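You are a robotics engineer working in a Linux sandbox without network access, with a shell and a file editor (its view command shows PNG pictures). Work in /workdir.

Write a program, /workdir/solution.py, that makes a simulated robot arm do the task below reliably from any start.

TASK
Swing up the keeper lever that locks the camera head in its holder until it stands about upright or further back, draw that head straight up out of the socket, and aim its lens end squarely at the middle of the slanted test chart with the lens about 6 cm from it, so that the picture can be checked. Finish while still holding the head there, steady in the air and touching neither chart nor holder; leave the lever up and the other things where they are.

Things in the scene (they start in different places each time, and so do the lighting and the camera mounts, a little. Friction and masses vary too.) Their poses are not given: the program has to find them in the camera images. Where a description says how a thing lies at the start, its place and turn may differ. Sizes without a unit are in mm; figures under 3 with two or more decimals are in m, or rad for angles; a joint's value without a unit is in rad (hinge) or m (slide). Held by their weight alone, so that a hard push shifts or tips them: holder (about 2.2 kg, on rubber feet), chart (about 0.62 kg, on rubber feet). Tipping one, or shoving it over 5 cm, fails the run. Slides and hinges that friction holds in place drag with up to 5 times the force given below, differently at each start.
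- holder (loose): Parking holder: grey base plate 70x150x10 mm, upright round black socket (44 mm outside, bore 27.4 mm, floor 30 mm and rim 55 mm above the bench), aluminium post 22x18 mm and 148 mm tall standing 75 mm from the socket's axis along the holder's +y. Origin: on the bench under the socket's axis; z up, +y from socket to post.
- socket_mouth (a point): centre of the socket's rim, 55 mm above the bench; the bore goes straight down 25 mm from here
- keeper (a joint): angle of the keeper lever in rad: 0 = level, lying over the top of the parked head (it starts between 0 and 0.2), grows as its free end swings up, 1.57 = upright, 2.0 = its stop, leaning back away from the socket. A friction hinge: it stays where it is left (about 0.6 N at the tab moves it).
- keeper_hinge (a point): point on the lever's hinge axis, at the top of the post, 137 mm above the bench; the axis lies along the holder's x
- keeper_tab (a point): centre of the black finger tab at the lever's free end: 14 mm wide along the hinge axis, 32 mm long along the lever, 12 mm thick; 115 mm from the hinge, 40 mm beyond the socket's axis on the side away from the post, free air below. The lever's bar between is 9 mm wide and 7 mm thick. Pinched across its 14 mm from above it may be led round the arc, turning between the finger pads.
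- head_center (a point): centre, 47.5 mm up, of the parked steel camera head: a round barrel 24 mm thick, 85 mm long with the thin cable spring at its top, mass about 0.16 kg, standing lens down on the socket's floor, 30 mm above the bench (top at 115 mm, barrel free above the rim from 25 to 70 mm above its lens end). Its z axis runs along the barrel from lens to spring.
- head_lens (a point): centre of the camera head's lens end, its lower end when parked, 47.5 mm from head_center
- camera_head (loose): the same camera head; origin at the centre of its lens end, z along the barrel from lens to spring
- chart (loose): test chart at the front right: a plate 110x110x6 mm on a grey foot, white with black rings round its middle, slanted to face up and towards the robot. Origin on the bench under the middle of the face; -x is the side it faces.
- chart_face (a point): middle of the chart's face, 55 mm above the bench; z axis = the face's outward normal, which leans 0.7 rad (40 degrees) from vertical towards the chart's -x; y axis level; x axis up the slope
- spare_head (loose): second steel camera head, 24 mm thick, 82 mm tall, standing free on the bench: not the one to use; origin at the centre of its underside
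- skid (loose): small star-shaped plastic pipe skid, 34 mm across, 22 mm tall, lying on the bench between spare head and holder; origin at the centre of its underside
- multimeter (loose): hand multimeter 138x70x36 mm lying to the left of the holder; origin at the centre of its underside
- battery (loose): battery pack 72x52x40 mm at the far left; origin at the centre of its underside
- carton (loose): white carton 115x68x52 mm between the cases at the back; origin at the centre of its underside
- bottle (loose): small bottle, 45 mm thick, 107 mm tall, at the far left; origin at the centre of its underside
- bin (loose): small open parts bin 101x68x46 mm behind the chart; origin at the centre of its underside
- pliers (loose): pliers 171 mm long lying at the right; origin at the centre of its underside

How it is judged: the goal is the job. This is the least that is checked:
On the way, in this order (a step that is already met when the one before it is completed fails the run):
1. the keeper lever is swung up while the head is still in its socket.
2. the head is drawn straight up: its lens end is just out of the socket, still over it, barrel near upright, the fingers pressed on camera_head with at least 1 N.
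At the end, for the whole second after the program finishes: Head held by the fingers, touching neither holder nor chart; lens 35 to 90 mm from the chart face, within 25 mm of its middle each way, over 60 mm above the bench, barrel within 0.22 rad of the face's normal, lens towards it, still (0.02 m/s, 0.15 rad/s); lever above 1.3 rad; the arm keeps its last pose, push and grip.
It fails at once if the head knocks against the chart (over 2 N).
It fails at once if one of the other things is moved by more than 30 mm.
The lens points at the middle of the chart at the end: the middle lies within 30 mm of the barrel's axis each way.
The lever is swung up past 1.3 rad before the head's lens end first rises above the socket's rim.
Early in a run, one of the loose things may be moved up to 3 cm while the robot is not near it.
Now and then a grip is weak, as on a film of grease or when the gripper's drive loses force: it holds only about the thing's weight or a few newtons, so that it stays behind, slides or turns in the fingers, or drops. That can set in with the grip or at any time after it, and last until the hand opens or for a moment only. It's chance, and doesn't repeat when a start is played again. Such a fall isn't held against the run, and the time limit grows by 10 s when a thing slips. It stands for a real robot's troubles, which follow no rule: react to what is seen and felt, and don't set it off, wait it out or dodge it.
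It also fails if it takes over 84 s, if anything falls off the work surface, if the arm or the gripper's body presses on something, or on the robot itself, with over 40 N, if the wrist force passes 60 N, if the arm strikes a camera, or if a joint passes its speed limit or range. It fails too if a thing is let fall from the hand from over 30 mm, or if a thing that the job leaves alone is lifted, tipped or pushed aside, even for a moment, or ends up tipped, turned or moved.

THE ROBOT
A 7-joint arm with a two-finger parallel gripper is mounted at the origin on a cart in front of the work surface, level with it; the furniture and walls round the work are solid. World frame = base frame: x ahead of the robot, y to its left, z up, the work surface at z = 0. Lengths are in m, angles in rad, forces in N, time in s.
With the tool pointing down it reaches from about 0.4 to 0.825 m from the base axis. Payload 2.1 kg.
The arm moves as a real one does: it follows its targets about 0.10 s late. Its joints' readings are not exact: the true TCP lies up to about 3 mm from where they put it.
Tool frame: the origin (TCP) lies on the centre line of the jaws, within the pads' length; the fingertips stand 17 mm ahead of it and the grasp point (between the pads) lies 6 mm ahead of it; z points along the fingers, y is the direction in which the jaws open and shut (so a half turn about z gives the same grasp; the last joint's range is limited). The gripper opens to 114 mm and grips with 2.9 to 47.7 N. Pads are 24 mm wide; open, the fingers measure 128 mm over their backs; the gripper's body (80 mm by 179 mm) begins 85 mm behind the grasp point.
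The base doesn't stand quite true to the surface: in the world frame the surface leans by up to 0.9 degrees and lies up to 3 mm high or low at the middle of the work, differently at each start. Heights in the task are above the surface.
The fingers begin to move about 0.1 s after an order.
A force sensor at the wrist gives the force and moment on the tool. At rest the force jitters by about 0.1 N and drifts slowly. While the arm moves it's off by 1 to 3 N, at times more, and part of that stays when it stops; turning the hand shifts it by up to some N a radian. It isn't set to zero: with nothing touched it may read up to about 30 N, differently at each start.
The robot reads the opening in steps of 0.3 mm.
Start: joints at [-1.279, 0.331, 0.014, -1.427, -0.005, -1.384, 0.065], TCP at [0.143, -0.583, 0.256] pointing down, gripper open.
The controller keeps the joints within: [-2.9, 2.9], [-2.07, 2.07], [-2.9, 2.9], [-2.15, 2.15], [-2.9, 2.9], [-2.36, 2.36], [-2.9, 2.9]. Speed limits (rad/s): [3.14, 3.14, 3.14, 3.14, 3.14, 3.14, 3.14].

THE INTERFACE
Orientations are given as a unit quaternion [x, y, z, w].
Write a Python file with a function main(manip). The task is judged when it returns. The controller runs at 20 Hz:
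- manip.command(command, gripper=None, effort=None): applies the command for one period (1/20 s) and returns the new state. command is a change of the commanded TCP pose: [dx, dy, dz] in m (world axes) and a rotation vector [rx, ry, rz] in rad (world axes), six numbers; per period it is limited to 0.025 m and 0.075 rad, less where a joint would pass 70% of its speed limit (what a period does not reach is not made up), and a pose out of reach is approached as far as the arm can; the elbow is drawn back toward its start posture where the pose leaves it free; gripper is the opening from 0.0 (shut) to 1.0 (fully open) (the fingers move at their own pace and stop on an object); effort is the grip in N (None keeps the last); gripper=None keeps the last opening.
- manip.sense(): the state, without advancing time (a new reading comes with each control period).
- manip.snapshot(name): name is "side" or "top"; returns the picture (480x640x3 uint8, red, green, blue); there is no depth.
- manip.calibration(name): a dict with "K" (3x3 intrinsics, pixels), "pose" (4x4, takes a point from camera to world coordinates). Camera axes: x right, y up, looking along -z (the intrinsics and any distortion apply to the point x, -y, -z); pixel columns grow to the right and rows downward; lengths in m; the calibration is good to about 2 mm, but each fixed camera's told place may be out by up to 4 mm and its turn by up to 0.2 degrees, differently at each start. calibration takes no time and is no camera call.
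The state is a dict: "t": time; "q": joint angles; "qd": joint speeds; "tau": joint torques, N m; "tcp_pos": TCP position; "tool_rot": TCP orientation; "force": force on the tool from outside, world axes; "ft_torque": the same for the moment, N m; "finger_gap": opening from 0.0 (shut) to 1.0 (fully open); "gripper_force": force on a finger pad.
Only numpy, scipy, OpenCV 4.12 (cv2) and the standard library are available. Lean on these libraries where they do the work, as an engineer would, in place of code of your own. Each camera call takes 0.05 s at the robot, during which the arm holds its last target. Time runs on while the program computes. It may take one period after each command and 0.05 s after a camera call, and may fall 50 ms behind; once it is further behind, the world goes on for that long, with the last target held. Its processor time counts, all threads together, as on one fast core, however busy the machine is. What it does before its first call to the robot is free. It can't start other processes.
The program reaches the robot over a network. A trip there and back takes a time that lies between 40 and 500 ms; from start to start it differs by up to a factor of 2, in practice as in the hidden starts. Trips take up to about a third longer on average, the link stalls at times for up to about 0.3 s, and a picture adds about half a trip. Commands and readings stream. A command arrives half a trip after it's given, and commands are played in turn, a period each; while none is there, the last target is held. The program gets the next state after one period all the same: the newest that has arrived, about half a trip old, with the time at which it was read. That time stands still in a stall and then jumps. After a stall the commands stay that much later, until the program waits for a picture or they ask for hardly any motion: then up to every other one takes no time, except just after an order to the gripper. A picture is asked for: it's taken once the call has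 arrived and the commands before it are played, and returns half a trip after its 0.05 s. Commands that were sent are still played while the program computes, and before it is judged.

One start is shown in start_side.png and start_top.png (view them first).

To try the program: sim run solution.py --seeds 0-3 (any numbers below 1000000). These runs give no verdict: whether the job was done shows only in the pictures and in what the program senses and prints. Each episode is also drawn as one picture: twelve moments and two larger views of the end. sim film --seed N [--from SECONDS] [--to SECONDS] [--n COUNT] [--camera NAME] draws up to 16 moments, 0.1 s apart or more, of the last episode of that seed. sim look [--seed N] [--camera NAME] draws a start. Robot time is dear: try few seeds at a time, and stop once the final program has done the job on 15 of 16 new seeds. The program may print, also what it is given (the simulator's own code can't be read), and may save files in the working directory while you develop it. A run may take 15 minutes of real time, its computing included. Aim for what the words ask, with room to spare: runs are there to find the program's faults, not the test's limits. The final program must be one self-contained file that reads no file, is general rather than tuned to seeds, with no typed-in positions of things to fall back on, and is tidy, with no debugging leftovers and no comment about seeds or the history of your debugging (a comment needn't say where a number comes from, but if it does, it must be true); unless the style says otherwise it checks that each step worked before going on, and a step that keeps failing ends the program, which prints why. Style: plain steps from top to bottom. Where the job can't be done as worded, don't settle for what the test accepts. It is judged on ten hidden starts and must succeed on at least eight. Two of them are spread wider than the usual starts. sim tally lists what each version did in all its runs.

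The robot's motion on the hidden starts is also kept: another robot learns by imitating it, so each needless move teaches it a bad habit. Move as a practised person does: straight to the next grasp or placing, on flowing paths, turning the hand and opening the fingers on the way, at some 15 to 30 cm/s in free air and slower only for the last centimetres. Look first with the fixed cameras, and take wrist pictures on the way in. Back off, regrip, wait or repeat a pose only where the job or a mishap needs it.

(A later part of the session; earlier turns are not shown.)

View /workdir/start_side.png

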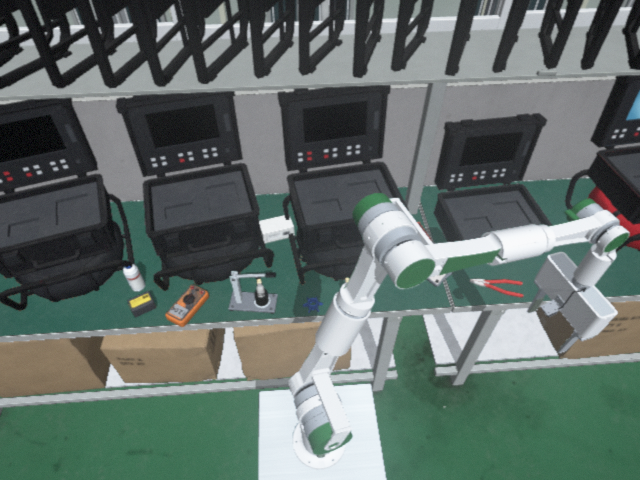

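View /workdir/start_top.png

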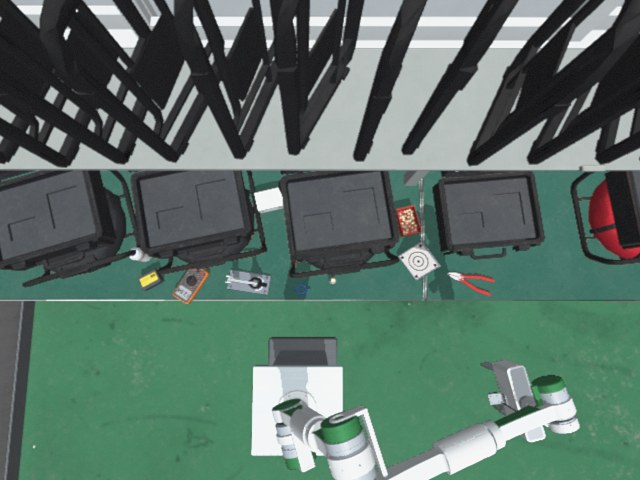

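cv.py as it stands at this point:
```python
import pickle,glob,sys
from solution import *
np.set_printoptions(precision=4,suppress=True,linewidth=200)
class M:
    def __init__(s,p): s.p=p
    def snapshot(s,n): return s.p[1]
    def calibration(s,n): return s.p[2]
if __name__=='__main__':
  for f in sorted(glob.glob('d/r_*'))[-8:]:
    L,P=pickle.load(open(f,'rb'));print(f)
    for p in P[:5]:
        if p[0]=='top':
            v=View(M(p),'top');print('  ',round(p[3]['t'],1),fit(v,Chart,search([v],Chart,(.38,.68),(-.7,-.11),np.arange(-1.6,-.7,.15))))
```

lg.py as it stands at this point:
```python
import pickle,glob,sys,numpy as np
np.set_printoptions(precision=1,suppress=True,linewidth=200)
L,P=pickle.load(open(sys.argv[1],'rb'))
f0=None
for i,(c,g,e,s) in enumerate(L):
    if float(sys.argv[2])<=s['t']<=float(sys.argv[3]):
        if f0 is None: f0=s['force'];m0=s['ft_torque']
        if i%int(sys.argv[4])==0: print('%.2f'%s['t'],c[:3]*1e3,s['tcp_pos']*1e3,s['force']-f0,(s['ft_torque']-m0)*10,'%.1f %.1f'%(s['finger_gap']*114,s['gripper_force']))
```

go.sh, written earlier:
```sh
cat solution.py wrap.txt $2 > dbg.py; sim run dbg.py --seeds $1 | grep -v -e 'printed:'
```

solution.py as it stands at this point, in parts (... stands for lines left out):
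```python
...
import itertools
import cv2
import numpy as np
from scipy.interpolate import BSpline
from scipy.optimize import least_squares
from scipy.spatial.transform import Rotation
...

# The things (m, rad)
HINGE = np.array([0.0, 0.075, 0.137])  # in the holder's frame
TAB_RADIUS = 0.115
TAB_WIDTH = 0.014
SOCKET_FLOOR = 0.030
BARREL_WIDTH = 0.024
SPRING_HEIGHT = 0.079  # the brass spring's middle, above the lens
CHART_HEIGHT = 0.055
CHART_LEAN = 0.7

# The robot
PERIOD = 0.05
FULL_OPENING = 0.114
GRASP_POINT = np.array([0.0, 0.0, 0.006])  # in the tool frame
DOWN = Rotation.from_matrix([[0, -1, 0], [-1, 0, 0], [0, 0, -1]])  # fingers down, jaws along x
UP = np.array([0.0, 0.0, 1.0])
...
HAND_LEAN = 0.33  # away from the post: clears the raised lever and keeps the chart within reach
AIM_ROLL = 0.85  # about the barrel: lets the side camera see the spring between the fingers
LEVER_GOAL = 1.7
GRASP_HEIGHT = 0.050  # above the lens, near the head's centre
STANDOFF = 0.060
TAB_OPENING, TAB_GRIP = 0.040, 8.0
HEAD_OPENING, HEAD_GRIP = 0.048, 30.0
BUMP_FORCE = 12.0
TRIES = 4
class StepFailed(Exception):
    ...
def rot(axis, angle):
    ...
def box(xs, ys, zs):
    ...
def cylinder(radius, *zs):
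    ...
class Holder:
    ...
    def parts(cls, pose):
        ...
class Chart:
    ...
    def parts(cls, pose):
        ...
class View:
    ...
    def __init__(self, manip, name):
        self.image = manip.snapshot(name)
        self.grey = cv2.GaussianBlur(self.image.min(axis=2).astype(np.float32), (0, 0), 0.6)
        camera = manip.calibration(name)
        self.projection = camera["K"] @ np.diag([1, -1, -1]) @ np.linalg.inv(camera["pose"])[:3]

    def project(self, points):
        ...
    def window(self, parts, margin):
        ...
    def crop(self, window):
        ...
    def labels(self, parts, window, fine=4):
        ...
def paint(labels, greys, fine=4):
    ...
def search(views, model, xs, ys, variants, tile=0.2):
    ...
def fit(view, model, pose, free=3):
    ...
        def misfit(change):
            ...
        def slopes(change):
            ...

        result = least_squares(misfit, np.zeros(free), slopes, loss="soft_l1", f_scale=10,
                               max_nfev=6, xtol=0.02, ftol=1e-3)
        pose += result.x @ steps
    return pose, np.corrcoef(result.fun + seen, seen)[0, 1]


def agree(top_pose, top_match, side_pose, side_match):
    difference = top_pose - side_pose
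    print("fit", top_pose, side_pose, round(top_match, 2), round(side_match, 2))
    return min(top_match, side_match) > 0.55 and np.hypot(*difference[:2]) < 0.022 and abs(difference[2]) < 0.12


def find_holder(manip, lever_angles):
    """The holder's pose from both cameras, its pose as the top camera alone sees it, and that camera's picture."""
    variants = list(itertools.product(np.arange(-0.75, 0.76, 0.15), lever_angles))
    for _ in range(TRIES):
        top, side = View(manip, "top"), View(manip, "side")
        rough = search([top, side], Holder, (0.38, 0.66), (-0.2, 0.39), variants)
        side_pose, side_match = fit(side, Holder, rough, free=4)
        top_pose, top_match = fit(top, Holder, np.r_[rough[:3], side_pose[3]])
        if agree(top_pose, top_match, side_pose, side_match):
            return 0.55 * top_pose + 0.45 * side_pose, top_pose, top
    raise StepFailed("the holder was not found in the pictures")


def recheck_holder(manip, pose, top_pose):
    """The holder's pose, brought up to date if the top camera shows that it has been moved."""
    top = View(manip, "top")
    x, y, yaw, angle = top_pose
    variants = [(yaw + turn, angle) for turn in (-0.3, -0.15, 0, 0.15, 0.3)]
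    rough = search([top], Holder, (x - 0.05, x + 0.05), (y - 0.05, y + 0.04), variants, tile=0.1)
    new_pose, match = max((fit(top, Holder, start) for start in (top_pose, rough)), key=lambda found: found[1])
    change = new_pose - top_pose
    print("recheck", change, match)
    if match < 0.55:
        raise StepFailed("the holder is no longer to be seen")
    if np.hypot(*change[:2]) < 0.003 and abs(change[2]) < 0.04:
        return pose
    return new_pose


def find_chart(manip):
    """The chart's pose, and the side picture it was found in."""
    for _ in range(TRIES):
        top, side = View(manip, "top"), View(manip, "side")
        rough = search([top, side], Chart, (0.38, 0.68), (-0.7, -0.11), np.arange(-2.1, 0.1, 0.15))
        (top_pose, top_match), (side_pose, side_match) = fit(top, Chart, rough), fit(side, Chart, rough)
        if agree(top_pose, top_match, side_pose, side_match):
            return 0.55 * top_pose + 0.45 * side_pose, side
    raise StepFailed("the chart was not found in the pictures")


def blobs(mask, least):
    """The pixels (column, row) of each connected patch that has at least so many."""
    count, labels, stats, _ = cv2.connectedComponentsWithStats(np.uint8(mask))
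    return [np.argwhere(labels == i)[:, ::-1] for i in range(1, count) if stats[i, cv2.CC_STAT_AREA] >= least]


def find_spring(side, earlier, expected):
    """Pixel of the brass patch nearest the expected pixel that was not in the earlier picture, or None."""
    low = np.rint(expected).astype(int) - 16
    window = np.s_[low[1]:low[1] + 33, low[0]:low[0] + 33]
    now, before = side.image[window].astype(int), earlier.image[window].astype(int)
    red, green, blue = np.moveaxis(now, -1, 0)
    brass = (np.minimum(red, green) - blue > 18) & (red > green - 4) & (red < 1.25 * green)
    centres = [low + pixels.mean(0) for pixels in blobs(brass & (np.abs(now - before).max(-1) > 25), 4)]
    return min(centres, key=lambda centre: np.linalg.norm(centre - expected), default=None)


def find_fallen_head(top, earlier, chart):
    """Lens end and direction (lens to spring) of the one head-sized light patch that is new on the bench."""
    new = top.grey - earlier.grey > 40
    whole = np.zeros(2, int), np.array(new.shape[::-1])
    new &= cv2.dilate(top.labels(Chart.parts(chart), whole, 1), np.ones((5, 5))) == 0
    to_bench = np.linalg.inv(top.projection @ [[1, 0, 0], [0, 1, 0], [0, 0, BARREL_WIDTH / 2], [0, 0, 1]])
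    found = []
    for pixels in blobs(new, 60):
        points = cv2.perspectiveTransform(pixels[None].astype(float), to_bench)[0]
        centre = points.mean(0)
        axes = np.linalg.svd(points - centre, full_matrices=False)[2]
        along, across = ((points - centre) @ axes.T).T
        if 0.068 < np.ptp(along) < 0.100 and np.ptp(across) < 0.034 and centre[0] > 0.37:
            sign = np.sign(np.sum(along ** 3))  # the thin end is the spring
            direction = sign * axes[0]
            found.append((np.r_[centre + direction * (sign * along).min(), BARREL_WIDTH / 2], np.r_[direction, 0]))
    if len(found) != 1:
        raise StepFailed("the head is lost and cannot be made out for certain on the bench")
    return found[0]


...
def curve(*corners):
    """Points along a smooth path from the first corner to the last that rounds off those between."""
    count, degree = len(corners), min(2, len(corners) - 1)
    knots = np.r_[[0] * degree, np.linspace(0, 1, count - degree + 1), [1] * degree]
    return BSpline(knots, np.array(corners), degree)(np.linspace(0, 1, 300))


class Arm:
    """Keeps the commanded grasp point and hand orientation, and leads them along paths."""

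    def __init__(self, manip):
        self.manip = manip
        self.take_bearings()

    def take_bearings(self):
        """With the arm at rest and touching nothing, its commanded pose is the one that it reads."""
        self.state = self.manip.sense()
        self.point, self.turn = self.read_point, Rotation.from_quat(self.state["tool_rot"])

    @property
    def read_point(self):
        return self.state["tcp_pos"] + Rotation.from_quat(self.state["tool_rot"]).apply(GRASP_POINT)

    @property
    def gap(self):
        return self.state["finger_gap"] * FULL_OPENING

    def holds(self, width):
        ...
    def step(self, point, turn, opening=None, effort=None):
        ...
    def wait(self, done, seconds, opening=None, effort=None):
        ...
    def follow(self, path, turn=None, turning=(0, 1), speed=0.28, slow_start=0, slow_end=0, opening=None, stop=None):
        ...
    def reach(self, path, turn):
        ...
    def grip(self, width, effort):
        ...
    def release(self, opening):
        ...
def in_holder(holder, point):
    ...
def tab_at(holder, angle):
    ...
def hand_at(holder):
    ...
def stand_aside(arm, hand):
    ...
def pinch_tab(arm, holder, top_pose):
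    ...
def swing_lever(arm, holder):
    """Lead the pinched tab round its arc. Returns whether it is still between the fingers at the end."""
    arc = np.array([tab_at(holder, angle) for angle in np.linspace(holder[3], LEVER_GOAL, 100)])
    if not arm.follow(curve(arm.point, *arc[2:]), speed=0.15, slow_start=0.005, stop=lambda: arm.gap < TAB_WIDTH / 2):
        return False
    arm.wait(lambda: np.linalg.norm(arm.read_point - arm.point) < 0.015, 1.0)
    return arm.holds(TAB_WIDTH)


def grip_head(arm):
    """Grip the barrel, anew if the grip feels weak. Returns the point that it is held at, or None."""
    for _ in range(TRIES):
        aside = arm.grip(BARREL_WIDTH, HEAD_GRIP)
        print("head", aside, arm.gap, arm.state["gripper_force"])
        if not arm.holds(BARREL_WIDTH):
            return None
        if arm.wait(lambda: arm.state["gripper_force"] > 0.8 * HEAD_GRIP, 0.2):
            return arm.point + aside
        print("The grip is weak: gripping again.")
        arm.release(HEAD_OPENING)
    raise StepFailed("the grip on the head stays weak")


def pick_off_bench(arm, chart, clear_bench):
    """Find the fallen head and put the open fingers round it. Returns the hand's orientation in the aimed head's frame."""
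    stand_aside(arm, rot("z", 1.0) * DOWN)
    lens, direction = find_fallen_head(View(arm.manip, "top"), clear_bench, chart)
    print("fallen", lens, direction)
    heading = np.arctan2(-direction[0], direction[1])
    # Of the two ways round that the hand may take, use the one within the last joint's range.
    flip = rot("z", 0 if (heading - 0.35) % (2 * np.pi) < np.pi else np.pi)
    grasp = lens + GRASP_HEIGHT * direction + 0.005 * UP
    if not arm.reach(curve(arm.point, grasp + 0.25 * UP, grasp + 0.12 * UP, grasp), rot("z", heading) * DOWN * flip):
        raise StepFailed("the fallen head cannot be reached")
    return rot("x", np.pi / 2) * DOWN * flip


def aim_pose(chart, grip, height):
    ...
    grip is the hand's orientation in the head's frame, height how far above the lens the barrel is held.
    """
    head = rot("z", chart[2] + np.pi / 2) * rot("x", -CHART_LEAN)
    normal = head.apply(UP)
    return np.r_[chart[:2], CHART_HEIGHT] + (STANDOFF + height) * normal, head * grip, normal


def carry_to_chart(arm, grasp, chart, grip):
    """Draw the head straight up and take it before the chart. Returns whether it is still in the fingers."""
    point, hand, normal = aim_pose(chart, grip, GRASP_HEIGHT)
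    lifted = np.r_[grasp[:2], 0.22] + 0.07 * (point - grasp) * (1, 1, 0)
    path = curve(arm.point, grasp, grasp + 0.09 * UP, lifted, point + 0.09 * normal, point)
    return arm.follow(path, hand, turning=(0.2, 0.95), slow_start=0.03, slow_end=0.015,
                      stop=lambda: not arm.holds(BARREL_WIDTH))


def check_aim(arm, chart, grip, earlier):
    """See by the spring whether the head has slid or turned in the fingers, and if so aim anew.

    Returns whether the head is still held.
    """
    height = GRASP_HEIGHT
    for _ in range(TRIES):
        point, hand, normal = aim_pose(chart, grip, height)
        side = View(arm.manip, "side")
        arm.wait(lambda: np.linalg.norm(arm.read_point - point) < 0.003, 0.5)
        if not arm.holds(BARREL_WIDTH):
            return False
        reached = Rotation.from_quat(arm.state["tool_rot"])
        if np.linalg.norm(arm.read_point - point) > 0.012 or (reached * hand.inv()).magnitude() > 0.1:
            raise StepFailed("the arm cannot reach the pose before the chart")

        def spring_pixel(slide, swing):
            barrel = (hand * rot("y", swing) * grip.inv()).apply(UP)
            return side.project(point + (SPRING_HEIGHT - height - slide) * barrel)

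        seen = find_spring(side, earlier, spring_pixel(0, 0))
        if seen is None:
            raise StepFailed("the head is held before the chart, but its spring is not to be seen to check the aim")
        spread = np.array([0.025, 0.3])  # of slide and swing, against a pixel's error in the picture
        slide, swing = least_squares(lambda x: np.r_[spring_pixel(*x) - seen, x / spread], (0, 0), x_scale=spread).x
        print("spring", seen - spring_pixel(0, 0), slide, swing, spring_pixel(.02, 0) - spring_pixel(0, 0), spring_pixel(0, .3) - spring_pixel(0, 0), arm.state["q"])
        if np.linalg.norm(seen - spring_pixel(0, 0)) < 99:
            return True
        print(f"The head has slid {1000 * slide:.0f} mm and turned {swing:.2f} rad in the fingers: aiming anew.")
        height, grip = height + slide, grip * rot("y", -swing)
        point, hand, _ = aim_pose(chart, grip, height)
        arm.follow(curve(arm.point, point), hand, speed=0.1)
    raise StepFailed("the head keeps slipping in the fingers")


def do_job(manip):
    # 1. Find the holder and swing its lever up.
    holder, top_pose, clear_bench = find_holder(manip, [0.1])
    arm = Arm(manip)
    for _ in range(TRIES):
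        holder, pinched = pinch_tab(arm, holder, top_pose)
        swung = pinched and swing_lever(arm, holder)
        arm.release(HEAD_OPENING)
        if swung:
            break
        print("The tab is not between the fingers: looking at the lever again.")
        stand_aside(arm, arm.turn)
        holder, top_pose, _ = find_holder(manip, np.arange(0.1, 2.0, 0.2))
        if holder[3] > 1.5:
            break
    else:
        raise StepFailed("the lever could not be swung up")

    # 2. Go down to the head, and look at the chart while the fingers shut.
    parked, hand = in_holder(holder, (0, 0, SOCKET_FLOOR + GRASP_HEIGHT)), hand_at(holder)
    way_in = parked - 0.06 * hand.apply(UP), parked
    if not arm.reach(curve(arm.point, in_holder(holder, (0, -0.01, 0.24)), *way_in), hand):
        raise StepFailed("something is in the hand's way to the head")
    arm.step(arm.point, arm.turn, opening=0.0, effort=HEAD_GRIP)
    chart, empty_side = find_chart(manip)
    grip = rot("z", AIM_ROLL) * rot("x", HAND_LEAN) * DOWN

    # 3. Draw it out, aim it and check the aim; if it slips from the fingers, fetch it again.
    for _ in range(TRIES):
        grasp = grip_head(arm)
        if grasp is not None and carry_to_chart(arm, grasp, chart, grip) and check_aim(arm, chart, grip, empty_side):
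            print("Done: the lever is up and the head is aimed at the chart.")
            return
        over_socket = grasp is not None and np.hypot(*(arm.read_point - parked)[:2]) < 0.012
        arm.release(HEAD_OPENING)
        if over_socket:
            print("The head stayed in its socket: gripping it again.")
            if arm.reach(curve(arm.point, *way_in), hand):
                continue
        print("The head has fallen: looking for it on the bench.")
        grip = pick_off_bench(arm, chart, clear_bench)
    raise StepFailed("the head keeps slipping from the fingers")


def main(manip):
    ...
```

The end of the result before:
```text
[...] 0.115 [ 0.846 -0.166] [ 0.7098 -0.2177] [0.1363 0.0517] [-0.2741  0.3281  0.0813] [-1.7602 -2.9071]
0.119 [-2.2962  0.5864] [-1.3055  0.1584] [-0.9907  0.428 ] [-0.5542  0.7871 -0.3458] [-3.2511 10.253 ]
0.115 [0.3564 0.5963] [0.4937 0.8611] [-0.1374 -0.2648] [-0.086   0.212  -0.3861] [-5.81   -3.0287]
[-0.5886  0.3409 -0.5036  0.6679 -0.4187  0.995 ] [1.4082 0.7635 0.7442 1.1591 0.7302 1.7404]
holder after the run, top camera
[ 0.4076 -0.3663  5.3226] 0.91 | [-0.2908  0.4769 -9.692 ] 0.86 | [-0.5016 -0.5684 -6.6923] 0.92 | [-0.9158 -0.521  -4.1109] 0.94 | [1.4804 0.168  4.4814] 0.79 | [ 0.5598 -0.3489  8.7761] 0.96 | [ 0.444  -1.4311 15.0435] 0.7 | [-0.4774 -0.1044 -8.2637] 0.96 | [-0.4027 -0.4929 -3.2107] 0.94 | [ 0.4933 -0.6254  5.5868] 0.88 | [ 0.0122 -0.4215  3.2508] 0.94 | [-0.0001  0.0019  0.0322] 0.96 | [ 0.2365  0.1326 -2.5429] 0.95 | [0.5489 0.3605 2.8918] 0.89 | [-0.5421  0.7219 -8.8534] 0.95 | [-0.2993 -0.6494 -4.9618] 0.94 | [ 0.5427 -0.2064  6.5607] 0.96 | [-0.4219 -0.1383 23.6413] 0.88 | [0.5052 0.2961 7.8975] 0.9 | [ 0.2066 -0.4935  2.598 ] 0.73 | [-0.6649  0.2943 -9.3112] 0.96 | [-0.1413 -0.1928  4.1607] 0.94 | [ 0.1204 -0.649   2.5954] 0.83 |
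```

```bash
cd /workdir; python3 - <<'E'
s=open('solution.py').read()
def rep(a,b):
    global s
    assert s.count(a)==1,a
    s=s.replace(a,b)
rep("SPRING_HEIGHT = 0.079","SPRING_HEIGHT = 0.088")
a=s.index("def agree(");b=s.index("def find_holder(")
s=s[:a]+'''def combine(top_pose, top_match, side_pose, side_match):
    """One pose from the two cameras' fits, or None if they cannot be trusted."""
    difference = top_pose - side_pose
    print("fit", top_pose, side_pose, round(top_match, 2), round(side_match, 2))
    worse, better = sorted((top_match, side_match))
    if worse > 0.45 and np.hypot(*difference[:2]) < 0.02 and abs(difference[2]) < 0.12:
        return side_pose + 0.55 * difference
    if worse < 0.65 and better > 0.75:  # mostly hidden from one camera
        return top_pose if top_match > side_match else side_pose
    return None


'''+s[b:]
rep('''        if agree(top_pose, top_match, side_pose, side_match):
            return 0.55 * top_pose + 0.45 * side_pose, top_pose, top''','''        pose = combine(top_pose, top_match, side_pose, side_match)
        if pose is not None:
            return pose, top_pose, top''')
rep('''        if agree(top_pose, top_match, side_pose, side_match):
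            return 0.55 * top_pose + 0.45 * side_pose, side''','''        pose = combine(top_pose, top_match, side_pose, side_match)
        if pose is not None:
            return pose, side, np.array([0, np.clip(side_pose[1] - pose[1], -0.007, 0.007), 0])''')
rep('''"""The chart's pose, and the side picture it was found in."""''','''"""The chart's pose, the side picture it was found in, and how far aside that camera sees things there."""''')
rep("0.068 < np.ptp(along) < 0.100","0.072 < np.ptp(along) < 0.110")
rep("- blue > 18","- blue > 15")
rep('''    if match < 0.55:
        raise StepFailed("the holder is no longer to be seen")
    if np.hypot(*change[:2]) < 0.003 and abs(change[2]) < 0.04:
        return pose
''','''    if np.hypot(*change[:2]) < 0.003 and abs(change[2]) < 0.04:
        return pose
    if match < 0.55:
        raise StepFailed("the holder is no longer to be seen")
''')
rep("def check_aim(arm, chart, grip, earlier):","def check_aim(arm, chart, grip, earlier, side_error):")
rep("side.project(point + (SPRING","side.project(point + side_error + (SPRING")
rep("chart, empty_side = ","chart, empty_side, side_error = ")
rep('''        if grasp is not None and carry_to_chart(arm, grasp, chart, grip) and check_aim(arm, chart, grip, empty_side):''','''        carried = grasp is not None and carry_to_chart(arm, grasp, chart, grip)
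        if carried and check_aim(arm, chart, grip, empty_side, side_error):''')
rep('''        if np.linalg.norm(seen - spring_pixel(0, 0)) < 99:
            return True
''','''        if abs(swing) < 0.22:  # no more than the picture's error
            swing = 0
        if abs(slide) < 0.014 and swing == 0:
            return True
''')
rep(", spring_pixel(.02, 0) - spring_pixel(0, 0), spring_pixel(0, .3) - spring_pixel(0, 0), arm.state",", arm.state")
open('solution.py','w').write(s)
E
cat > an2.py <<'E'
from cv import *
for f in sorted(glob.glob('d/r_*')):
    L,P=pickle.load(open(f,'rb'))
    if len(P) not in(6,7): continue
    V=[View(M(p),p[0]) for p in P]
    F=lambda v:fit(v,Chart,search([v],Chart,(.38,.68),(-.7,-.11),np.arange(-1.6,-.7,.15)))[0][:2]
    a,b,c,d,e=F(V[0]),F(V[2]),F(V[3]),F(V[4]),F(V[-1])
    print('t %.1f %.1f'%(P[2][3]['t'],P[3][3]['t']),[round(1e3*float(np.linalg.norm(x))) for x in(b-a,c-a,e-d)],end=' | ')
E
python3 an2.py; echo
cat > f_tab.txt <<'E'
def FAULT(X,L,c,g,e):
    if L:
        s=L[-1][3]
        if 'z' not in X: X['z']=[.165,.2,.235][int(abs(L[0][3]['force'][0])*1000)%3]
        if 'n' not in X and 6<s['gripper_force']<9 and s['tcp_pos'][2]>X['z']: X['n']=0; print('TAB SLIP at',s['tcp_pos'])
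        if 'n' in X:
            X['n']+=1
            if X['n']==1: g=.145
            if X['n']==8: g=0.
    return c,g,e
E
for k in stay:17 slide:9; do cat > f_${k%:*}.txt <<E
def FAULT(X,L,c,g,e):
    if L:
        s=L[-1][3]
        if 'n' not in X and s['gripper_force']>25 and c[2]>3e-4: X['n']=0; print('FAULT')
        if 'n' in X:
            X['n']+=1
            if X['n']==1: g=.225
            if X['n']==${k#*:}: g=0.
    return c,g,e
E
done
F="grep -v -e drawn -e recheck"
bash go.sh 50-52 f_tab.txt | $F; bash go.sh 53-54 f_stay.txt | $F;  bash go.sh 55-56 f_slide.txt | $F; bash go.sh 31-31 f_drop.txt | $F; bash go.sh 34-34 f_drop.txt | $F
```

```text
t 3.9 12.5 [24, 24, 0] | t 4.2 13.0 [20, 20, 3] | t 3.6 9.6 [0, 18, 2] | t 4.0 10.2 [22, 22, 0] | t 3.9 10.0 [114, 25, 2] | t 3.9 9.8 [18, 18, 0] | t 3.5 9.2 [20, 20, 2] | t 3.9 10.1 [0, 28, 0] | t 3.6 9.3 [16, 16, 0] | t 4.2 10.4 [0, 21, 1] | t 4.0 9.7 [16, 16, 0] | t 4.2 10.4 [20, 20, 2] | t 3.6 9.4 [22, 22, 1] | t 3.8 9.5 [16, 16, 0] | t 4.0 10.1 [185, 27, 1] | t 3.9 9.8 [28, 28, 0] | t 4.0 9.9 [19, 19, 0] | t 3.8 9.7 [30, 30, 14] | t 4.2 10.5 [0, 17, 0] | t 3.7 9.5 [0, 22, 0] | t 3.8 9.8 [24, 24, 4] | t 4.0 9.8 [30, 30, 0] | t 3.9 9.9 [0, 21, 0] | t 3.6 9.7 [17, 17, 0] | t 4.0 10.2 [0, 20, 0] | t 3.8 9.7 [0, 26, 0] | t 3.7 9.4 [18, 18, 0] | t 4.0 9.9 [21, 21, 0] | t 4.3 10.4 [21, 21, 0] | t 3.6 9.4 [0, 24, 1] | t 3.9 9.9 [144, 29, 2] | t 4.1 10.2 [0, 29, 1] | t 3.9 10.0 [20, 20, 0] | t 3.9 9.7 [15, 15, 0] | t 3.6 9.5 [63, 22, 0] | t 4.2 10.4 [21, 21, 0] | t 4.0 10.1 [49, 16, 0] | t 3.8 9.6 [26, 26, 0] | t 3.7 9.9 [84, 24, 0] | t 3.8 9.8 [0, 19, 0] | t 3.9 9.7 [0, 20, 1] | 
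seed 50: ran (27.73 s, 0.84 s of it while the program computed)
  peaks (forces smoothed over 0.04 s; joint_speed as a share of its limit): {'wrist_N': 7.76, 'joint_speed': 0.26}
    fit [ 0.4437  0.2029 -0.0172  0.0747] [ 0.4452  0.2078 -0.0263  0.0747] 0.93 0.88
    tab [ 0.0039 -0.0001  0.    ] 0.014070776818742295
    TAB SLIP at [0.4492 0.1754 0.2011]
    The tab is not between the fingers: looking at the lever again.
    fit [ 0.444   0.2029 -0.0151  0.9239] [ 0.4455  0.2081 -0.0157  0.9239] 0.89 0.87
    tab [ 0.0025 -0.     -0.    ] 0.014070776818742295
    fit [ 0.5334 -0.4285 -1.007 ] [ 0.5312 -0.4231 -1.0113] 0.98 0.98
    head [ 0.0018 -0.     -0.    ] 0.023834172978685928 29.9979403247562
    spring [0.1525 2.103 ] -0.001957249687193837 0.16178715493903004 [-0.1487  0.3492 -0.2223 -1.8478 -0.5764 -0.8166  0.272 ]
    Done: the lever is up and the head is aimed at the chart.
    d/r_1799222874367.pk
seed 51: ran (15.88 s, 0.2 s of it while the program computed)
  peaks (forces smoothed over 0.04 s; joint_speed as a share of its limit): {'wrist_N': 8.33, 'joint_speed': 0.26}
    fit [0.465  0.0511 0.1607 0.1707] [0.4649 0.0509 0.1911 0.1707] 0.87 0.93
    tab [ 0.0016  0.0003 -0.    ] 0.014070776818742295
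    TAB SLIP at [0.4737 0.0117 0.1666]
    fit [ 0.6111 -0.4088 -1.2825] [ 0.6122 -0.4081 -1.2767] 0.92 0.93
    head [0.0005 0.0001 0.    ] 0.023834172978685928 29.871687814593315
    spring [ 1.3497 -0.4585] 0.006419527410775456 -0.1254453273897933 [-0.1628  0.5562 -0.093  -1.5134 -0.5395 -1.1199  0.529 ]
    Done: the lever is up and the head is aimed at the chart.
    d/r_1799222850005.pk
seed 52: ran (25.34 s, 0.85 s of it while the program computed)
  peaks (forces smoothed over 0.04 s; joint_speed as a share of its limit): {'wrist_N': 6.2, 'joint_speed': 0.23}
    fit [0.4448 0.0411 0.0132 0.1639] [0.4501 0.044  0.0005 0.1639] 0.93 0.94
    tab [-0.0009 -0.      0.    ] 0.014070776818742295
    TAB SLIP at [0.4462 0.0161 0.2039]
    The tab is not between the fingers: looking at the lever again.
    fit [0.4445 0.0412 0.0083 0.8487] [0.4507 0.044  0.0115 0.8487] 0.91 0.93
    tab [-0.0011 -0.     -0.    ] 0.014070776818742295
    fit [ 0.4886 -0.4189 -1.1343] [ 0.4937 -0.4176 -1.1431] 0.91 0.9
    head [0.0001 0.     0.    ] 0.023834172978685928 29.99127298593521
    spring [-0.3648 -0.1616] -0.0026628556974569277 0.0027999524500385065 [-0.1823  0.305  -0.1614 -1.8986 -0.6103 -0.8917  0.4234]
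    Done: the lever is up and the head is aimed at the chart.
    d/r_1799222865358.pk
3 run
seed 53: ran (17.31 s, 0.22 s of it while the program computed)
  peaks (forces smoothed over 0.04 s; joint_speed as a share of its limit): {'wrist_N': 14.55, 'joint_speed': 0.29}
    fit [0.4454 0.1364 0.2708 0.2718] [0.4495 0.136  0.2503 0.2718] 0.88 0.9
    tab [0.0009 0.0002 0.    ] 0.014070776818742295
    fit [ 0.487  -0.4202 -1.1229] [ 0.4899 -0.4232 -1.1254] 0.93 0.95
    head [ 0.0002  0.0001 -0.    ] 0.023834172978685928 29.980579612310976
    FAULT
    The head has fallen: looking for it on the bench.
    Stopped: the head is lost and cannot be made out for certain on the bench.
    d/r_1799222910802.pk
seed 54: ran (17.74 s, 0.21 s of it while the program computed)
  peaks (forces smoothed over 0.04 s; joint_speed as a share of its limit): {'wrist_N': 6.5, 'joint_speed': 0.38}
    fit [ 0.4791  0.1176 -0.1348  0.0789] [ 0.4746  0.1213 -0.1334  0.0789] 0.95 0.93
    tab [-0.0008  0.0001  0.    ] 0.014070776818742295
    fit [ 0.5006 -0.3509 -1.0623] [ 0.4903 -0.3459 -1.0675] 0.76 0.87
    head [ 0. -0. -0.] 0.023834172978685928 29.988348535334808
    FAULT
    spring [5.2538 4.7691] 0.028250779473137817 0.4536969493736377 [-0.0489  0.2444 -0.1633 -1.9791 -0.6238 -0.9077  0.488 ]
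    The head has slid 28 mm and turned 0.45 rad in the fingers: aiming anew.
    spring [2.2038 1.8732] 0.017318034487309182 -0.09176345318117143 [-0.1322  0.4684 -0.105  -1.6056 -0.401  -1.4453  0.3188]
    The head has slid 17 mm and turned 0.00 rad in the fingers: aiming anew.
    spring [-0.324   0.3802] -0.0008121166219370182 -0.05963989111675274 [-0.1119  0.443  -0.1058 -1.6097 -0.3944 -1.4711  0.3214]
    Done: the lever is up and the head is aimed at the chart.
    d/r_1799222918789.pk
2 run
seed 55: ran (15.82 s, 0.25 s of it while the program computed)
  peaks (forces smoothed over 0.04 s; joint_speed as a share of its limit): {'wrist_N': 11.05, 'joint_speed': 0.28}
    fit [0.4572 0.0886 0.0922 0.1336] [0.4608 0.09   0.0798 0.1336] 0.89 0.9
    tab [ 0.0021  0.0002 -0.    ] 0.014070776818742295
    fit [ 0.5146 -0.4007 -1.3489] [ 0.5221 -0.3997 -1.351 ] 0.93 0.97
    head [0.0005 0.     0.    ] 0.023834172978685928 29.987607279326767
    FAULT
    spring [-1.3826 -0.323 ] -0.00785531546575777 0.038480515753830546 [-0.1368  0.4241 -0.1414 -1.7266 -0.544  -1.0737  0.6079]
    Done: the lever is up and the head is aimed at the chart.
    d/r_1799222952882.pk
seed 56: ran (16.97 s, 0.23 s of it while the program computed)
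  peaks (forces smoothed over 0.04 s; joint_speed as a share of its limit): {'wrist_N': 8.61, 'joint_speed': 0.24}
    fit [0.4731 0.1887 0.2153 0.0237] [0.4726 0.1889 0.2386 0.0237] 0.95 0.93
    tab [ 0.0002  0.0001 -0.    ] 0.014070776818742295
    fit [ 0.4877 -0.4322 -1.0503] [ 0.4901 -0.4314 -1.0704] 0.98 0.97
    head [ 0.0003  0.0001 -0.    ] 0.023834172978685928 29.990667700767517
    FAULT
    spring [2.7663 2.3938] 0.021679212293282124 0.1576528769810924 [-0.1672  0.2954 -0.2258 -1.9185 -0.5972 -0.8152  0.3132]
    The head has slid 22 mm and turned 0.00 rad in the fingers: aiming anew.
    spring [2.833  1.9477] 0.024856414018739264 -0.0708066185273269 [-0.1452  0.2536 -0.2255 -1.9264 -0.5944 -0.8581  0.3129]
    The head has slid 25 mm and turned 0.00 rad in the fingers: aiming anew.
    spring [-0.8813  0.3653] -0.004132035657747344 -0.06123430724608297 [-0.122   0.2042 -0.2185 -1.9358 -0.59   -0.9039  0.3128]
    Done: the lever is up and the head is aimed at the chart.
    d/r_1799222955648.pk
2 run
seed 31: ran (17.71 s, 0.22 s of it while the program computed)
  peaks (forces smoothed over 0.04 s; joint_speed as a share of its limit): {'wrist_N': 6.62, 'joint_speed': 0.31}
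    fit [ 0.4576  0.0734 -0.0614 -0.0128] [ 0.4489  0.0682 -0.0311 -0.0128] 0.88 0.9
    tab [-0.0008  0.     -0.    ] 0.014357935529328871
    fit [ 0.5061 -0.4416 -1.166 ] [ 0.4951 -0.4451 -1.1666] 0.97 0.94
    head [ 0.0004 -0.      0.    ] 0.023834172978685928 29.88197296857834
    DROP at [ 0.4565 -0.2031  0.2181]
    The head has fallen: looking for it on the bench.
    Stopped: the head is lost and cannot be made out for certain on the bench.
    d/r_1799222984577.pk
1 run
seed 34: ran (26.28 s, 0.22 s of it while the program computed)
  peaks (forces smoothed over 0.04 s; joint_speed as a share of its limit): {'wrist_N': 9.32, 'joint_speed': 0.32}
    fit [0.4855 0.15   0.1207 0.1939] [0.4857 0.1541 0.1392 0.1939] 0.94 0.93
    tab [ 0.0018  0.0002 -0.    ] 0.014070776818742295
    fit [ 0.5304 -0.3408 -1.2534] [ 0.5286 -0.3355 -1.2577] 0.69 0.72
    head [0.0008 0.0001 0.    ] 0.023834172978685928 29.937795725754768
    DROP at [ 0.4991 -0.2028  0.1889]
    The head has fallen: looking for it on the bench.
    fallen [ 0.4716 -0.2856  0.012 ] [-0.9749 -0.2226  0.    ]
    head [-0.0003  0.0013 -0.    ] 0.023834172978685928 29.79282229032833
    Stopped: the head is held before the chart, but its spring is not to be seen to check the aim.
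    d/r_1799223026110.pk
1 run
```

```bash
cd /workdir; python3 lg.py d/r_1799222910802.pk 11 13.6 2; echo; python3 lg.py d/r_1799222955648.pk 10 12 2; cat > v3.py <<'E'
from cv import *
A=[]
def z(im,u,v): return cv2.resize(im[v-40:v+40,u-40:u+40],None,fx=5,fy=5,interpolation=cv2.INTER_CUBIC)
def at(p):
    u,v=View(M(p),p[0]).project(p[3]['tcp_pos']).astype(int);return z(p[1],u,v)
for f in('1799222955648','1799222918789'):
    L,P=pickle.load(open('d/r_%s.pk'%f,'rb'));A+=[at(p) for p in P[-3:]]
    A.append(A[-1]*0)
L,P=pickle.load(open('d/r_1799223026110.pk','rb'));A[3]=at(P[-1])
L,P=pickle.load(open('d/r_1799222984577.pk','rb'));A[7]=z(P[-1][1],370,275)
cv2.imwrite('a.png',np.vstack([np.hstack(A[:4]),np.hstack(A[4:])])[...,::-1])
E
python3 v3.py; ls -t pics | head -3
```

View /workdir/a.png

```text
11.05 [0.  0.  3.5] [448.7 135.1  85.8] [-0.2  0.1  0. ] [ 0.2 -0.   0.1] 23.8 30.0
11.15 [0.  0.  3.5] [448.8 135.1  85.8] [ 0.2 -0.  -0.9] [-0.1 -1.8 -0.5] 24.4 3.2
11.25 [0.  0.  3.5] [446.2 134.6  87.6] [-0.7  0.1 -3.1] [-0.8 -1.2 -0.1] 25.6 0.6
11.35 [0.  0.  4.4] [446.6 134.4  94.5] [-0.4  0.4 -1.9] [-0.4 -1.2 -0.2] 25.6 0.1
11.45 [ 0.  -0.   7.4] [447.6 134.8 102.6] [ 1.4  0.8 -2.1] [-0.4 -1.2 -0.3] 25.6 0.1
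11.55 [ 0.  -0.9 10.3] [448.2 135.  110.3] [ 1.5 -0.5 -1.9] [-0.3 -1.1 -0.3] 25.6 0.1
11.65 [ 0.1 -3.3 12.9] [448.2 135.  118.5] [-1.2  0.2 -1.2] [-0.5 -1.1 -0.2] 25.6 0.1
11.75 [ 0.1 -7.3 11.7] [448.2 135.1 130.9] [ 1.7  0.6 -2. ] [-0.4 -1.1 -0.2] 25.6 0.1
11.85 [ -0.4 -13.3   3.7] [448.1 134.5 148.9] [ 0.9  0.5 -1.8] [-0.3 -0.7 -0.1] 25.6 0.0
11.95 [ -0.4 -13.7   1.8] [447.6 132.8 172.2] [-0.2  1.2 -0.9] [ 0.3 -0.5 -0. ] 25.3 0.0
12.05 [-0.3 -9.1  0.7] [448.3 123.5 197. ] [ 0.7  1.6 -0.3] [ 0.5 -0.6 -0.2] 15.2 0.0
12.15 [0. 0. 0.] [448.6 102.  211.6] [ 2.4  1.8 -1.6] [ 0.4 -0.8 -0.1] 3.2 0.0
12.25 [0. 0. 0.] [447.7  71.6 217.3] [-1.6 -2.6 -2.6] [-0.7 -0.4  0.1] 0.6 0.0
12.35 [0. 0. 0.] [447.   43.5 220.5] [ 0.6 -1.3 -2.3] [-2.2 -0.7  0. ] 0.6 0.0
12.45 [0. 0. 0.] [446.6  36.1 221.2] [ 0.4  0.4 -1.9] [-0.3 -0.7 -0.3] 0.9 0.0
12.55 [0. 0. 0.] [446.4  35.6 220.6] [-0.1  0.  -1.7] [-0.3 -0.6 -0.3] 10.9 0.0
12.65 [0. 0. 0.] [446.7  38.1 220. ] [-0.1 -0.5 -1.8] [-0.3 -0.7 -0.4] 24.1 0.0
12.75 [0. 0. 0.] [446.9  41.4 219.9] [ 0.8  0.2 -1.5] [ 0.2 -1.2 -0.5] 37.6 0.0
12.85 [-0.  -0.1  2.1] [446.7  38.7 219.5] [-0.6  1.1 -0. ] [ 0.2 -0.4 -0.2] 46.5 0.0
12.95 [-0.1 -0.7  5. ] [446.9  35.7 219.3] [-0.2 -0.6 -1.4] [-1.  -0.6 -0.1] 48.0 0.0
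13.05 [-0.2 -3.   7.4] [447.   34.9 219.4] [-0.1 -0.7 -1. ] [-0.6 -0.7 -0.2] 48.0 0.0
13.15 [-0.6 -7.2  8.1] [446.5  36.1 220.5] [-0.1 -0.1 -1.5] [-0.2 -0.6 -0.2] 48.0 0.0
13.25 [ -0.9 -11.8   6.7] [446.4  36.5 227.3] [ 1.3  1.2 -2.7] [-0.1 -0.7 -0.3] 48.0 0.0
13.35 [ -1.  -13.1   4.2] [446.5  34.5 240.6] [ 0.3  1.9 -0.5] [ 0.2 -0.7 -0.3] 48.0 0.0
13.45 [ -1.1 -13.5   2.5] [446.3  26.6 256.8] [-1.7  1.4 -0.8] [ 0.3 -0.7 -0.4] 48.0 0.0
13.55 [ -1.1 -13.7   1.4] [445.4   7.3 271.7] [-0.7 -0.  -2.6] [ 0.3 -0.7 -0.4] 48.0 0.0

10.24 [0. 0. 0.] [473.9 187.   85.7] [0.1 0.  0.2] [-0.  -0.1 -0.1] 23.8 30.0
10.34 [0. 0. 0.] [473.9 187.   85.7] [ 0.1 -0.1  0.1] [ 0.  -0.1 -0.1] 23.8 30.0
10.44 [0.1 0.  2.2] [473.9 187.1  85.7] [ 0.2 -0.4  0.1] [-0.5 -0.2  0. ] 23.8 30.0
10.54 [0.  0.  3.5] [473.9 187.2  85.7] [ 0.1 -0.5  0.9] [-0.7 -0.3  0. ] 23.8 30.0
10.64 [0.  0.  3.5] [472.9 187.5  85.8] [ 1.   0.3 -0.4] [ 0.3 -1.5 -0.5] 25.0 0.2
10.74 [0.  0.  3.5] [470.8 187.   88.6] [ 1.  -0.2 -3.8] [-1.3 -2.3 -0.6] 25.6 1.0
10.84 [0.  0.  3.5] [471.5 187.2  96.3] [ 1.4  0.4 -0. ] [-0.2 -1.2 -0.4] 25.6 0.2
10.94 [0.  0.  6.1] [472.8 187.3 104.7] [0.4 0.4 0.5] [ 0.  -1.  -0.3] 25.6 0.1
11.04 [-0.  -0.4  9.1] [473.3 187.1 112.4] [ 0.4  0.8 -0.8] [-1.  -1.2 -0.3] 23.8 30.2
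11.14 [-0.1 -2.2 11.9] [472.8 187.1 121. ] [-0.3  0.2 -2.2] [-0.6 -1.  -0.2] 23.8 30.0
11.24 [-0.2 -6.  12.6] [473.  187.  135.3] [ 0.9  0.3 -1.1] [-0.5 -1.  -0.3] 23.8 30.0
11.34 [ -0.9 -12.6   5.9] [472.8 185.7 155.2] [ 0.3  0.3 -2.6] [-1.1 -0.9 -0.2] 23.8 30.0
11.44 [ -1.2 -13.7   2.3] [471.8 182.1 179.9] [ 0.8  1.9 -1.2] [ 0.3 -0.5 -0.2] 23.8 30.0
11.54 [ -1.3 -13.8   1.3] [472.  167.2 202.2] [-0.1  3.3 -2.7] [ 0.7 -0.9 -0.4] 23.8 30.0
11.64 [ -1.3 -13.8   0.8] [470.3 141.2 212.5] [ 0.5  0.1 -1.4] [-0.9 -0.8 -0.1] 23.8 30.0
11.74 [ -1.3 -13.8   0.4] [468.1 112.  216.5] [ 0.9  1.5 -1.8] [-0.6 -0.8 -0.1] 23.8 30.0
11.84 [ -1.3 -13.8   0.2] [465.6  81.7 219.1] [ 0.7  0.8 -3.4] [-0.8 -0.8 -0. ] 23.8 30.0
11.94 [ -1.3 -13.7  -0. ] [463.1  53.5 221.7] [-2.  -1.1 -3. ] [ 0.1 -1.1 -0.1] 23.8 30.0
film_76_34.png
film_75_31.png
film_74_56.png
```

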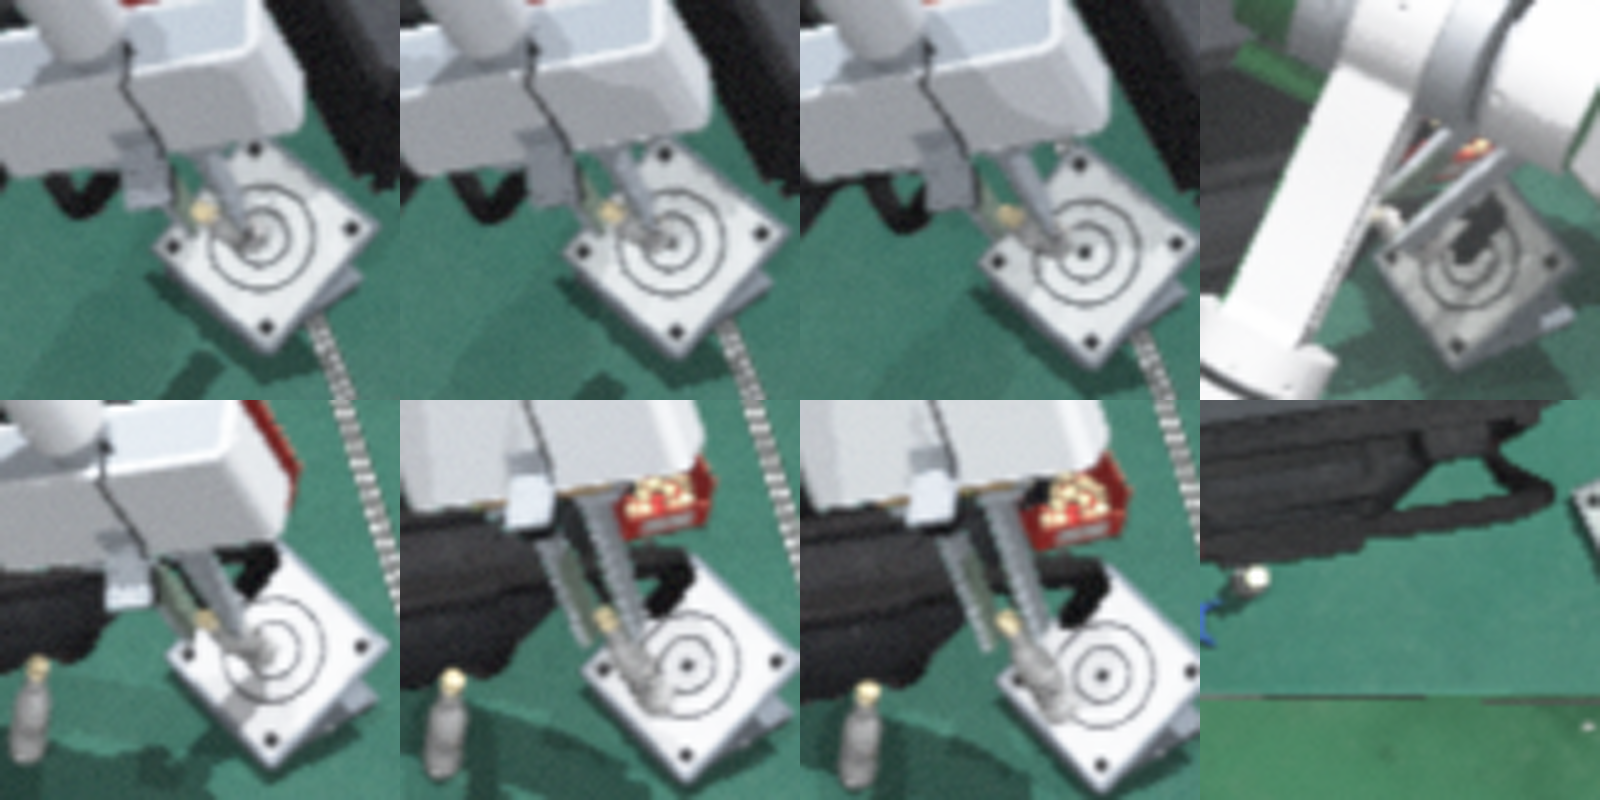

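```bash
cd /workdir; python3 - <<'E'
s=open('solution.py').read()
def rep(a,b):
    global s
    assert s.count(a)==1,a
    s=s.replace(a,b)
rep("        self.image = manip.snapshot(name)\n","        self.name, self.image = name, manip.snapshot(name)\n")
rep('''"""The chart's pose, the side picture it was found in, and how far aside that camera sees things there."""''','''"""The chart's pose; and for each camera its picture and how far to the left it sees things there."""''')
rep('''            return pose, side, np.array([0, np.clip(side_pose[1] - pose[1], -0.007, 0.007), 0])''','''            errors = np.clip([side_pose[1] - pose[1], top_pose[1] - pose[1]], -0.007, 0.007)
            return pose, list(zip((side, top), errors))''')
rep("def find_spring(side, earlier","def find_spring(view, earlier");rep("now, before = side.image","now, before = view.image")
a=s.index("def carry_to_chart(");b=s.index("def do_job(")
s=s[:a]+'''def carry_to_chart(arm, grasp, chart, grip):
    """Draw the head straight up and take it before the chart.

    Returns whether it is still in the fingers, and where it was last felt there.
    """
    point, hand, normal = aim_pose(chart, grip, GRASP_HEIGHT)
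    lifted = np.r_[grasp[:2], 0.22] + 0.07 * (point - grasp) * (1, 1, 0)
    path = curve(arm.point, grasp, grasp + 0.09 * UP, lifted, point + 0.09 * normal, point)
    last_felt = grasp

    def lost():
        nonlocal last_felt
        if arm.holds(BARREL_WIDTH):
            last_felt = arm.read_point
        return not arm.holds(BARREL_WIDTH)

    return arm.follow(path, hand, turning=(0.2, 0.95), slow_start=0.03, slow_end=0.015, stop=lost), last_felt


def measure_slip(arm, grip, height, earlier_views):
    """How far the head has slid out of the fingers and turned between them, judged by where its spring is seen."""
    spread = np.array([0.025, 0.3])  # of likely slides and turns, weighed against a pixel's error in the picture
    for earlier, camera_error in earlier_views:
        view = View(arm.manip, earlier.name)

        def spring_pixel(slide, turn):
            barrel = (arm.turn * rot("y", turn) * grip.inv()).apply(UP)
            return view.project(arm.point + (0, camera_error, 0) + (SPRING_HEIGHT - height - slide) * barrel)

        seen = find_spring(view, earlier, spring_pixel(0, 0))
        if seen is None:
            continue
        slide, turn = least_squares(lambda x: np.r_[spring_pixel(*x) - seen, x / spread], (0, 0), x_scale=spread).x
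        print("spring", earlier.name, seen - spring_pixel(0, 0), slide, turn, arm.state["q"])
        # Small values are the picture's error, and a spring that has slid near the pads shows no turn.
        if abs(slide) > 0.014:
            return least_squares(lambda x: spring_pixel(x[0], 0) - seen, slide, x_scale=spread[0]).x[0], 0
        return 0, (turn if abs(turn) > 0.27 else 0)
    raise StepFailed("the head is held before the chart, but its spring is not to be seen to check the aim")


def check_aim(arm, chart, grip, earlier_views):
    """Aim anew until the head sits in the fingers as assumed. Returns whether it is still held."""
    height = GRASP_HEIGHT
    for _ in range(TRIES):
        arm.wait(lambda: arm.lag < 0.002, 1.0)
        if not arm.holds(BARREL_WIDTH):
            return False
        if arm.lag > 0.012 or (Rotation.from_quat(arm.state["tool_rot"]) * arm.turn.inv()).magnitude() > 0.1:
            raise StepFailed("the arm cannot reach the pose before the chart")
        slide, turn = measure_slip(arm, grip, height, earlier_views)
        if slide == 0 and turn == 0:
            arm.step(arm.point, arm.turn)
            return arm.holds(BARREL_WIDTH)
        print(f"The head has slid {1000 * slide:.0f} mm and turned {turn:.2f} rad in the fingers: aiming anew.")
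        height, grip = height + slide, grip * rot("y", -turn)
        point, hand, _ = aim_pose(chart, grip, height)
        arm.follow(curve(arm.point, point), hand, speed=0.1)
    raise StepFailed("the head keeps slipping in the fingers")


'''+s[b:]
rep('''    @property
    def gap(self):''','''    @property
    def lag(self):
        return np.linalg.norm(self.read_point - self.point)

    @property
    def gap(self):''')
rep("np.linalg.norm(arm.read_point - arm.point) < 0.015","arm.lag < 0.015")
rep("chart, empty_side, side_error = ","chart, chart_views = ")
a=s.index("        carried = grasp is not None");b=s.index("        if over_socket:")
s=s[:a]+'''        carried, last_felt = (False, None) if grasp is None else carry_to_chart(arm, grasp, chart, grip)
        if carried and check_aim(arm, chart, grip, chart_views):
            print("Done: the lever is up and the head is aimed at the chart.")
            return
        arm.release(HEAD_OPENING)
'''+s[b:]
rep("        if over_socket:","        if last_felt is not None and np.hypot(*(last_felt - parked)[:2]) < 0.012:")
rep('''    """Find the fallen head and put the open fingers round it. Returns the hand's orientation in the aimed head's frame."""''','''    """Find the fallen head and put the open fingers round it. Returns the hand's orientation in the head's frame."""''')
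open('solution.py','w').write(s)
E
sed -i 's/==17: g=0./==15: g=0./;s/g=.225/g=.232/' f_stay.txt
F="grep -v -e drawn -e recheck -e fit"
bash go.sh 53-54 f_stay.txt | $F;  bash go.sh 56-57 f_slide.txt | $F; bash go.sh 34-34 f_drop.txt | $F
python3 - <<'E'
import pickle,glob,numpy as np
print(np.sort([min(l[3]['q'][3] for l in pickle.load(open(f,'rb'))[0] if len(l)==4) for f in sorted(glob.glob('d/r_*'))[2:]])[:8])
E
```

```text
seed 53: ran (20.13 s, 0.28 s of it while the program computed)
  peaks (forces smoothed over 0.04 s; joint_speed as a share of its limit): {'wrist_N': 14.51, 'joint_speed': 0.26}
    tab [ 0.0009  0.0002 -0.    ] 0.014070776818742295
    head [ 0.0002  0.0001 -0.    ] 0.023834172978685928 29.98057523625903
    FAULT
    The head stayed in its socket: gripping it again.
    head [ 0.0002  0.0001 -0.    ] 0.023834172978685928 29.983901557861827
    spring side [0.205  1.2173] 0.0011868888853615433 0.089399832516836 [-0.1479  0.3071 -0.2108 -1.9005 -0.5932 -0.8727  0.3952]
    Done: the lever is up and the head is aimed at the chart.
    d/r_1799223120439.pk
seed 54: ran (17.38 s, 0.19 s of it while the program computed)
  peaks (forces smoothed over 0.04 s; joint_speed as a share of its limit): {'wrist_N': 6.51, 'joint_speed': 0.24}
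    tab [-0.0008  0.0001  0.    ] 0.014070776818742295
    head [ 0. -0. -0.] 0.023834172978685928 29.98940364084774
    FAULT
    spring side [4.9254 4.9005] 0.025793416045414082 0.4863683764499097 [-0.0489  0.2461 -0.1615 -1.9744 -0.6212 -0.915   0.4944]
    The head has slid 44 mm and turned 0.00 rad in the fingers: aiming anew.
    spring side [-1.4704  0.9464] -0.0042489340777605656 -0.06914276759870779 [ 0.0026  0.17   -0.1599 -1.9759 -0.6025 -1.0004  0.4924]
    Done: the lever is up and the head is aimed at the chart.
    d/r_1799223119231.pk
2 run
seed 56: ran (16.77 s, 0.23 s of it while the program computed)
  peaks (forces smoothed over 0.04 s; joint_speed as a share of its limit): {'wrist_N': 8.61, 'joint_speed': 0.24}
    tab [ 0.0002  0.0001 -0.    ] 0.014070776818742295
    head [ 0.0003  0.0001 -0.    ] 0.023834172978685928 29.99032884836197
    FAULT
    spring side [3.9582 2.9919] 0.03435964787609212 0.09634639784746732 [-0.1666  0.2925 -0.2262 -1.9211 -0.5971 -0.8114  0.3105]
    The head has slid 41 mm and turned 0.00 rad in the fingers: aiming anew.
    spring side [-0.7293  0.1794] -0.004173126434826768 0.014219215490832278 [-0.1294  0.2156 -0.2229 -1.9351 -0.5919 -0.8915  0.3084]
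    Done: the lever is up and the head is aimed at the chart.
    d/r_1799223154461.pk
seed 57: ran (16.88 s, 0.23 s of it while the program computed)
  peaks (forces smoothed over 0.04 s; joint_speed as a share of its limit): {'wrist_N': 8.69, 'joint_speed': 0.23}
    tab [-0.0034 -0.0005  0.    ] 0.014070776818742295
    head [ 0.0002  0.     -0.    ] 0.023834172978685928 29.95201639831066
    FAULT
    spring side [2.2474 1.4243] 0.01642798603539113 0.03989778213753626 [-0.1998  0.2062 -0.1691 -2.0275 -0.6467 -0.8282  0.3831]
    The head has slid 19 mm and turned 0.00 rad in the fingers: aiming anew.
    spring side [-0.4818 -0.2076] -0.0034763006389793025 0.0026707783865821903 [-0.1738  0.1703 -0.174  -2.0277 -0.6373 -0.8649  0.3767]
    Done: the lever is up and the head is aimed at the chart.
    d/r_1799223154126.pk
2 run
seed 34: ran (27.87 s, 0.25 s of it while the program computed)
  peaks (forces smoothed over 0.04 s; joint_speed as a share of its limit): {'wrist_N': 9.32, 'joint_speed': 0.32}
    tab [ 0.0018  0.0002 -0.    ] 0.014070776818742295
    head [ 0.0009  0.0001 -0.    ] 0.02440849039985908 5.3033094853162766
    The grip is weak: gripping again.
    head [ 0.0007  0.0001 -0.    ] 0.023834172978685928 29.875847836956382
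    DROP at [ 0.4994 -0.2043  0.191 ]
    The head has fallen: looking for it on the bench.
    fallen [ 0.4629 -0.2864  0.012 ] [-0.9931 -0.1168  0.    ]
    head [-0.0001  0.0011 -0.    ] 0.023834172978685928 29.927915632724762
    spring top [-0.4056  1.4552] -0.003912444705432173 0.020253632706320565 [-0.7269  0.8391  0.1019 -1.0916  0.4193 -1.9373  0.6284]
    Done: the lever is up and the head is aimed at the chart.
    WEAK 13 [(10.46, 5.3), (10.51, 5.3), (10.56, 5.3)] [(11.01, 5.3), (11.06, 5.3)]
    d/r_1799223204030.pk
1 run
[-2.0938399  -2.07447347 -2.07212345 -2.06244309 -2.04895012 -2.0460183
 -2.04133729 -2.03740168]
```

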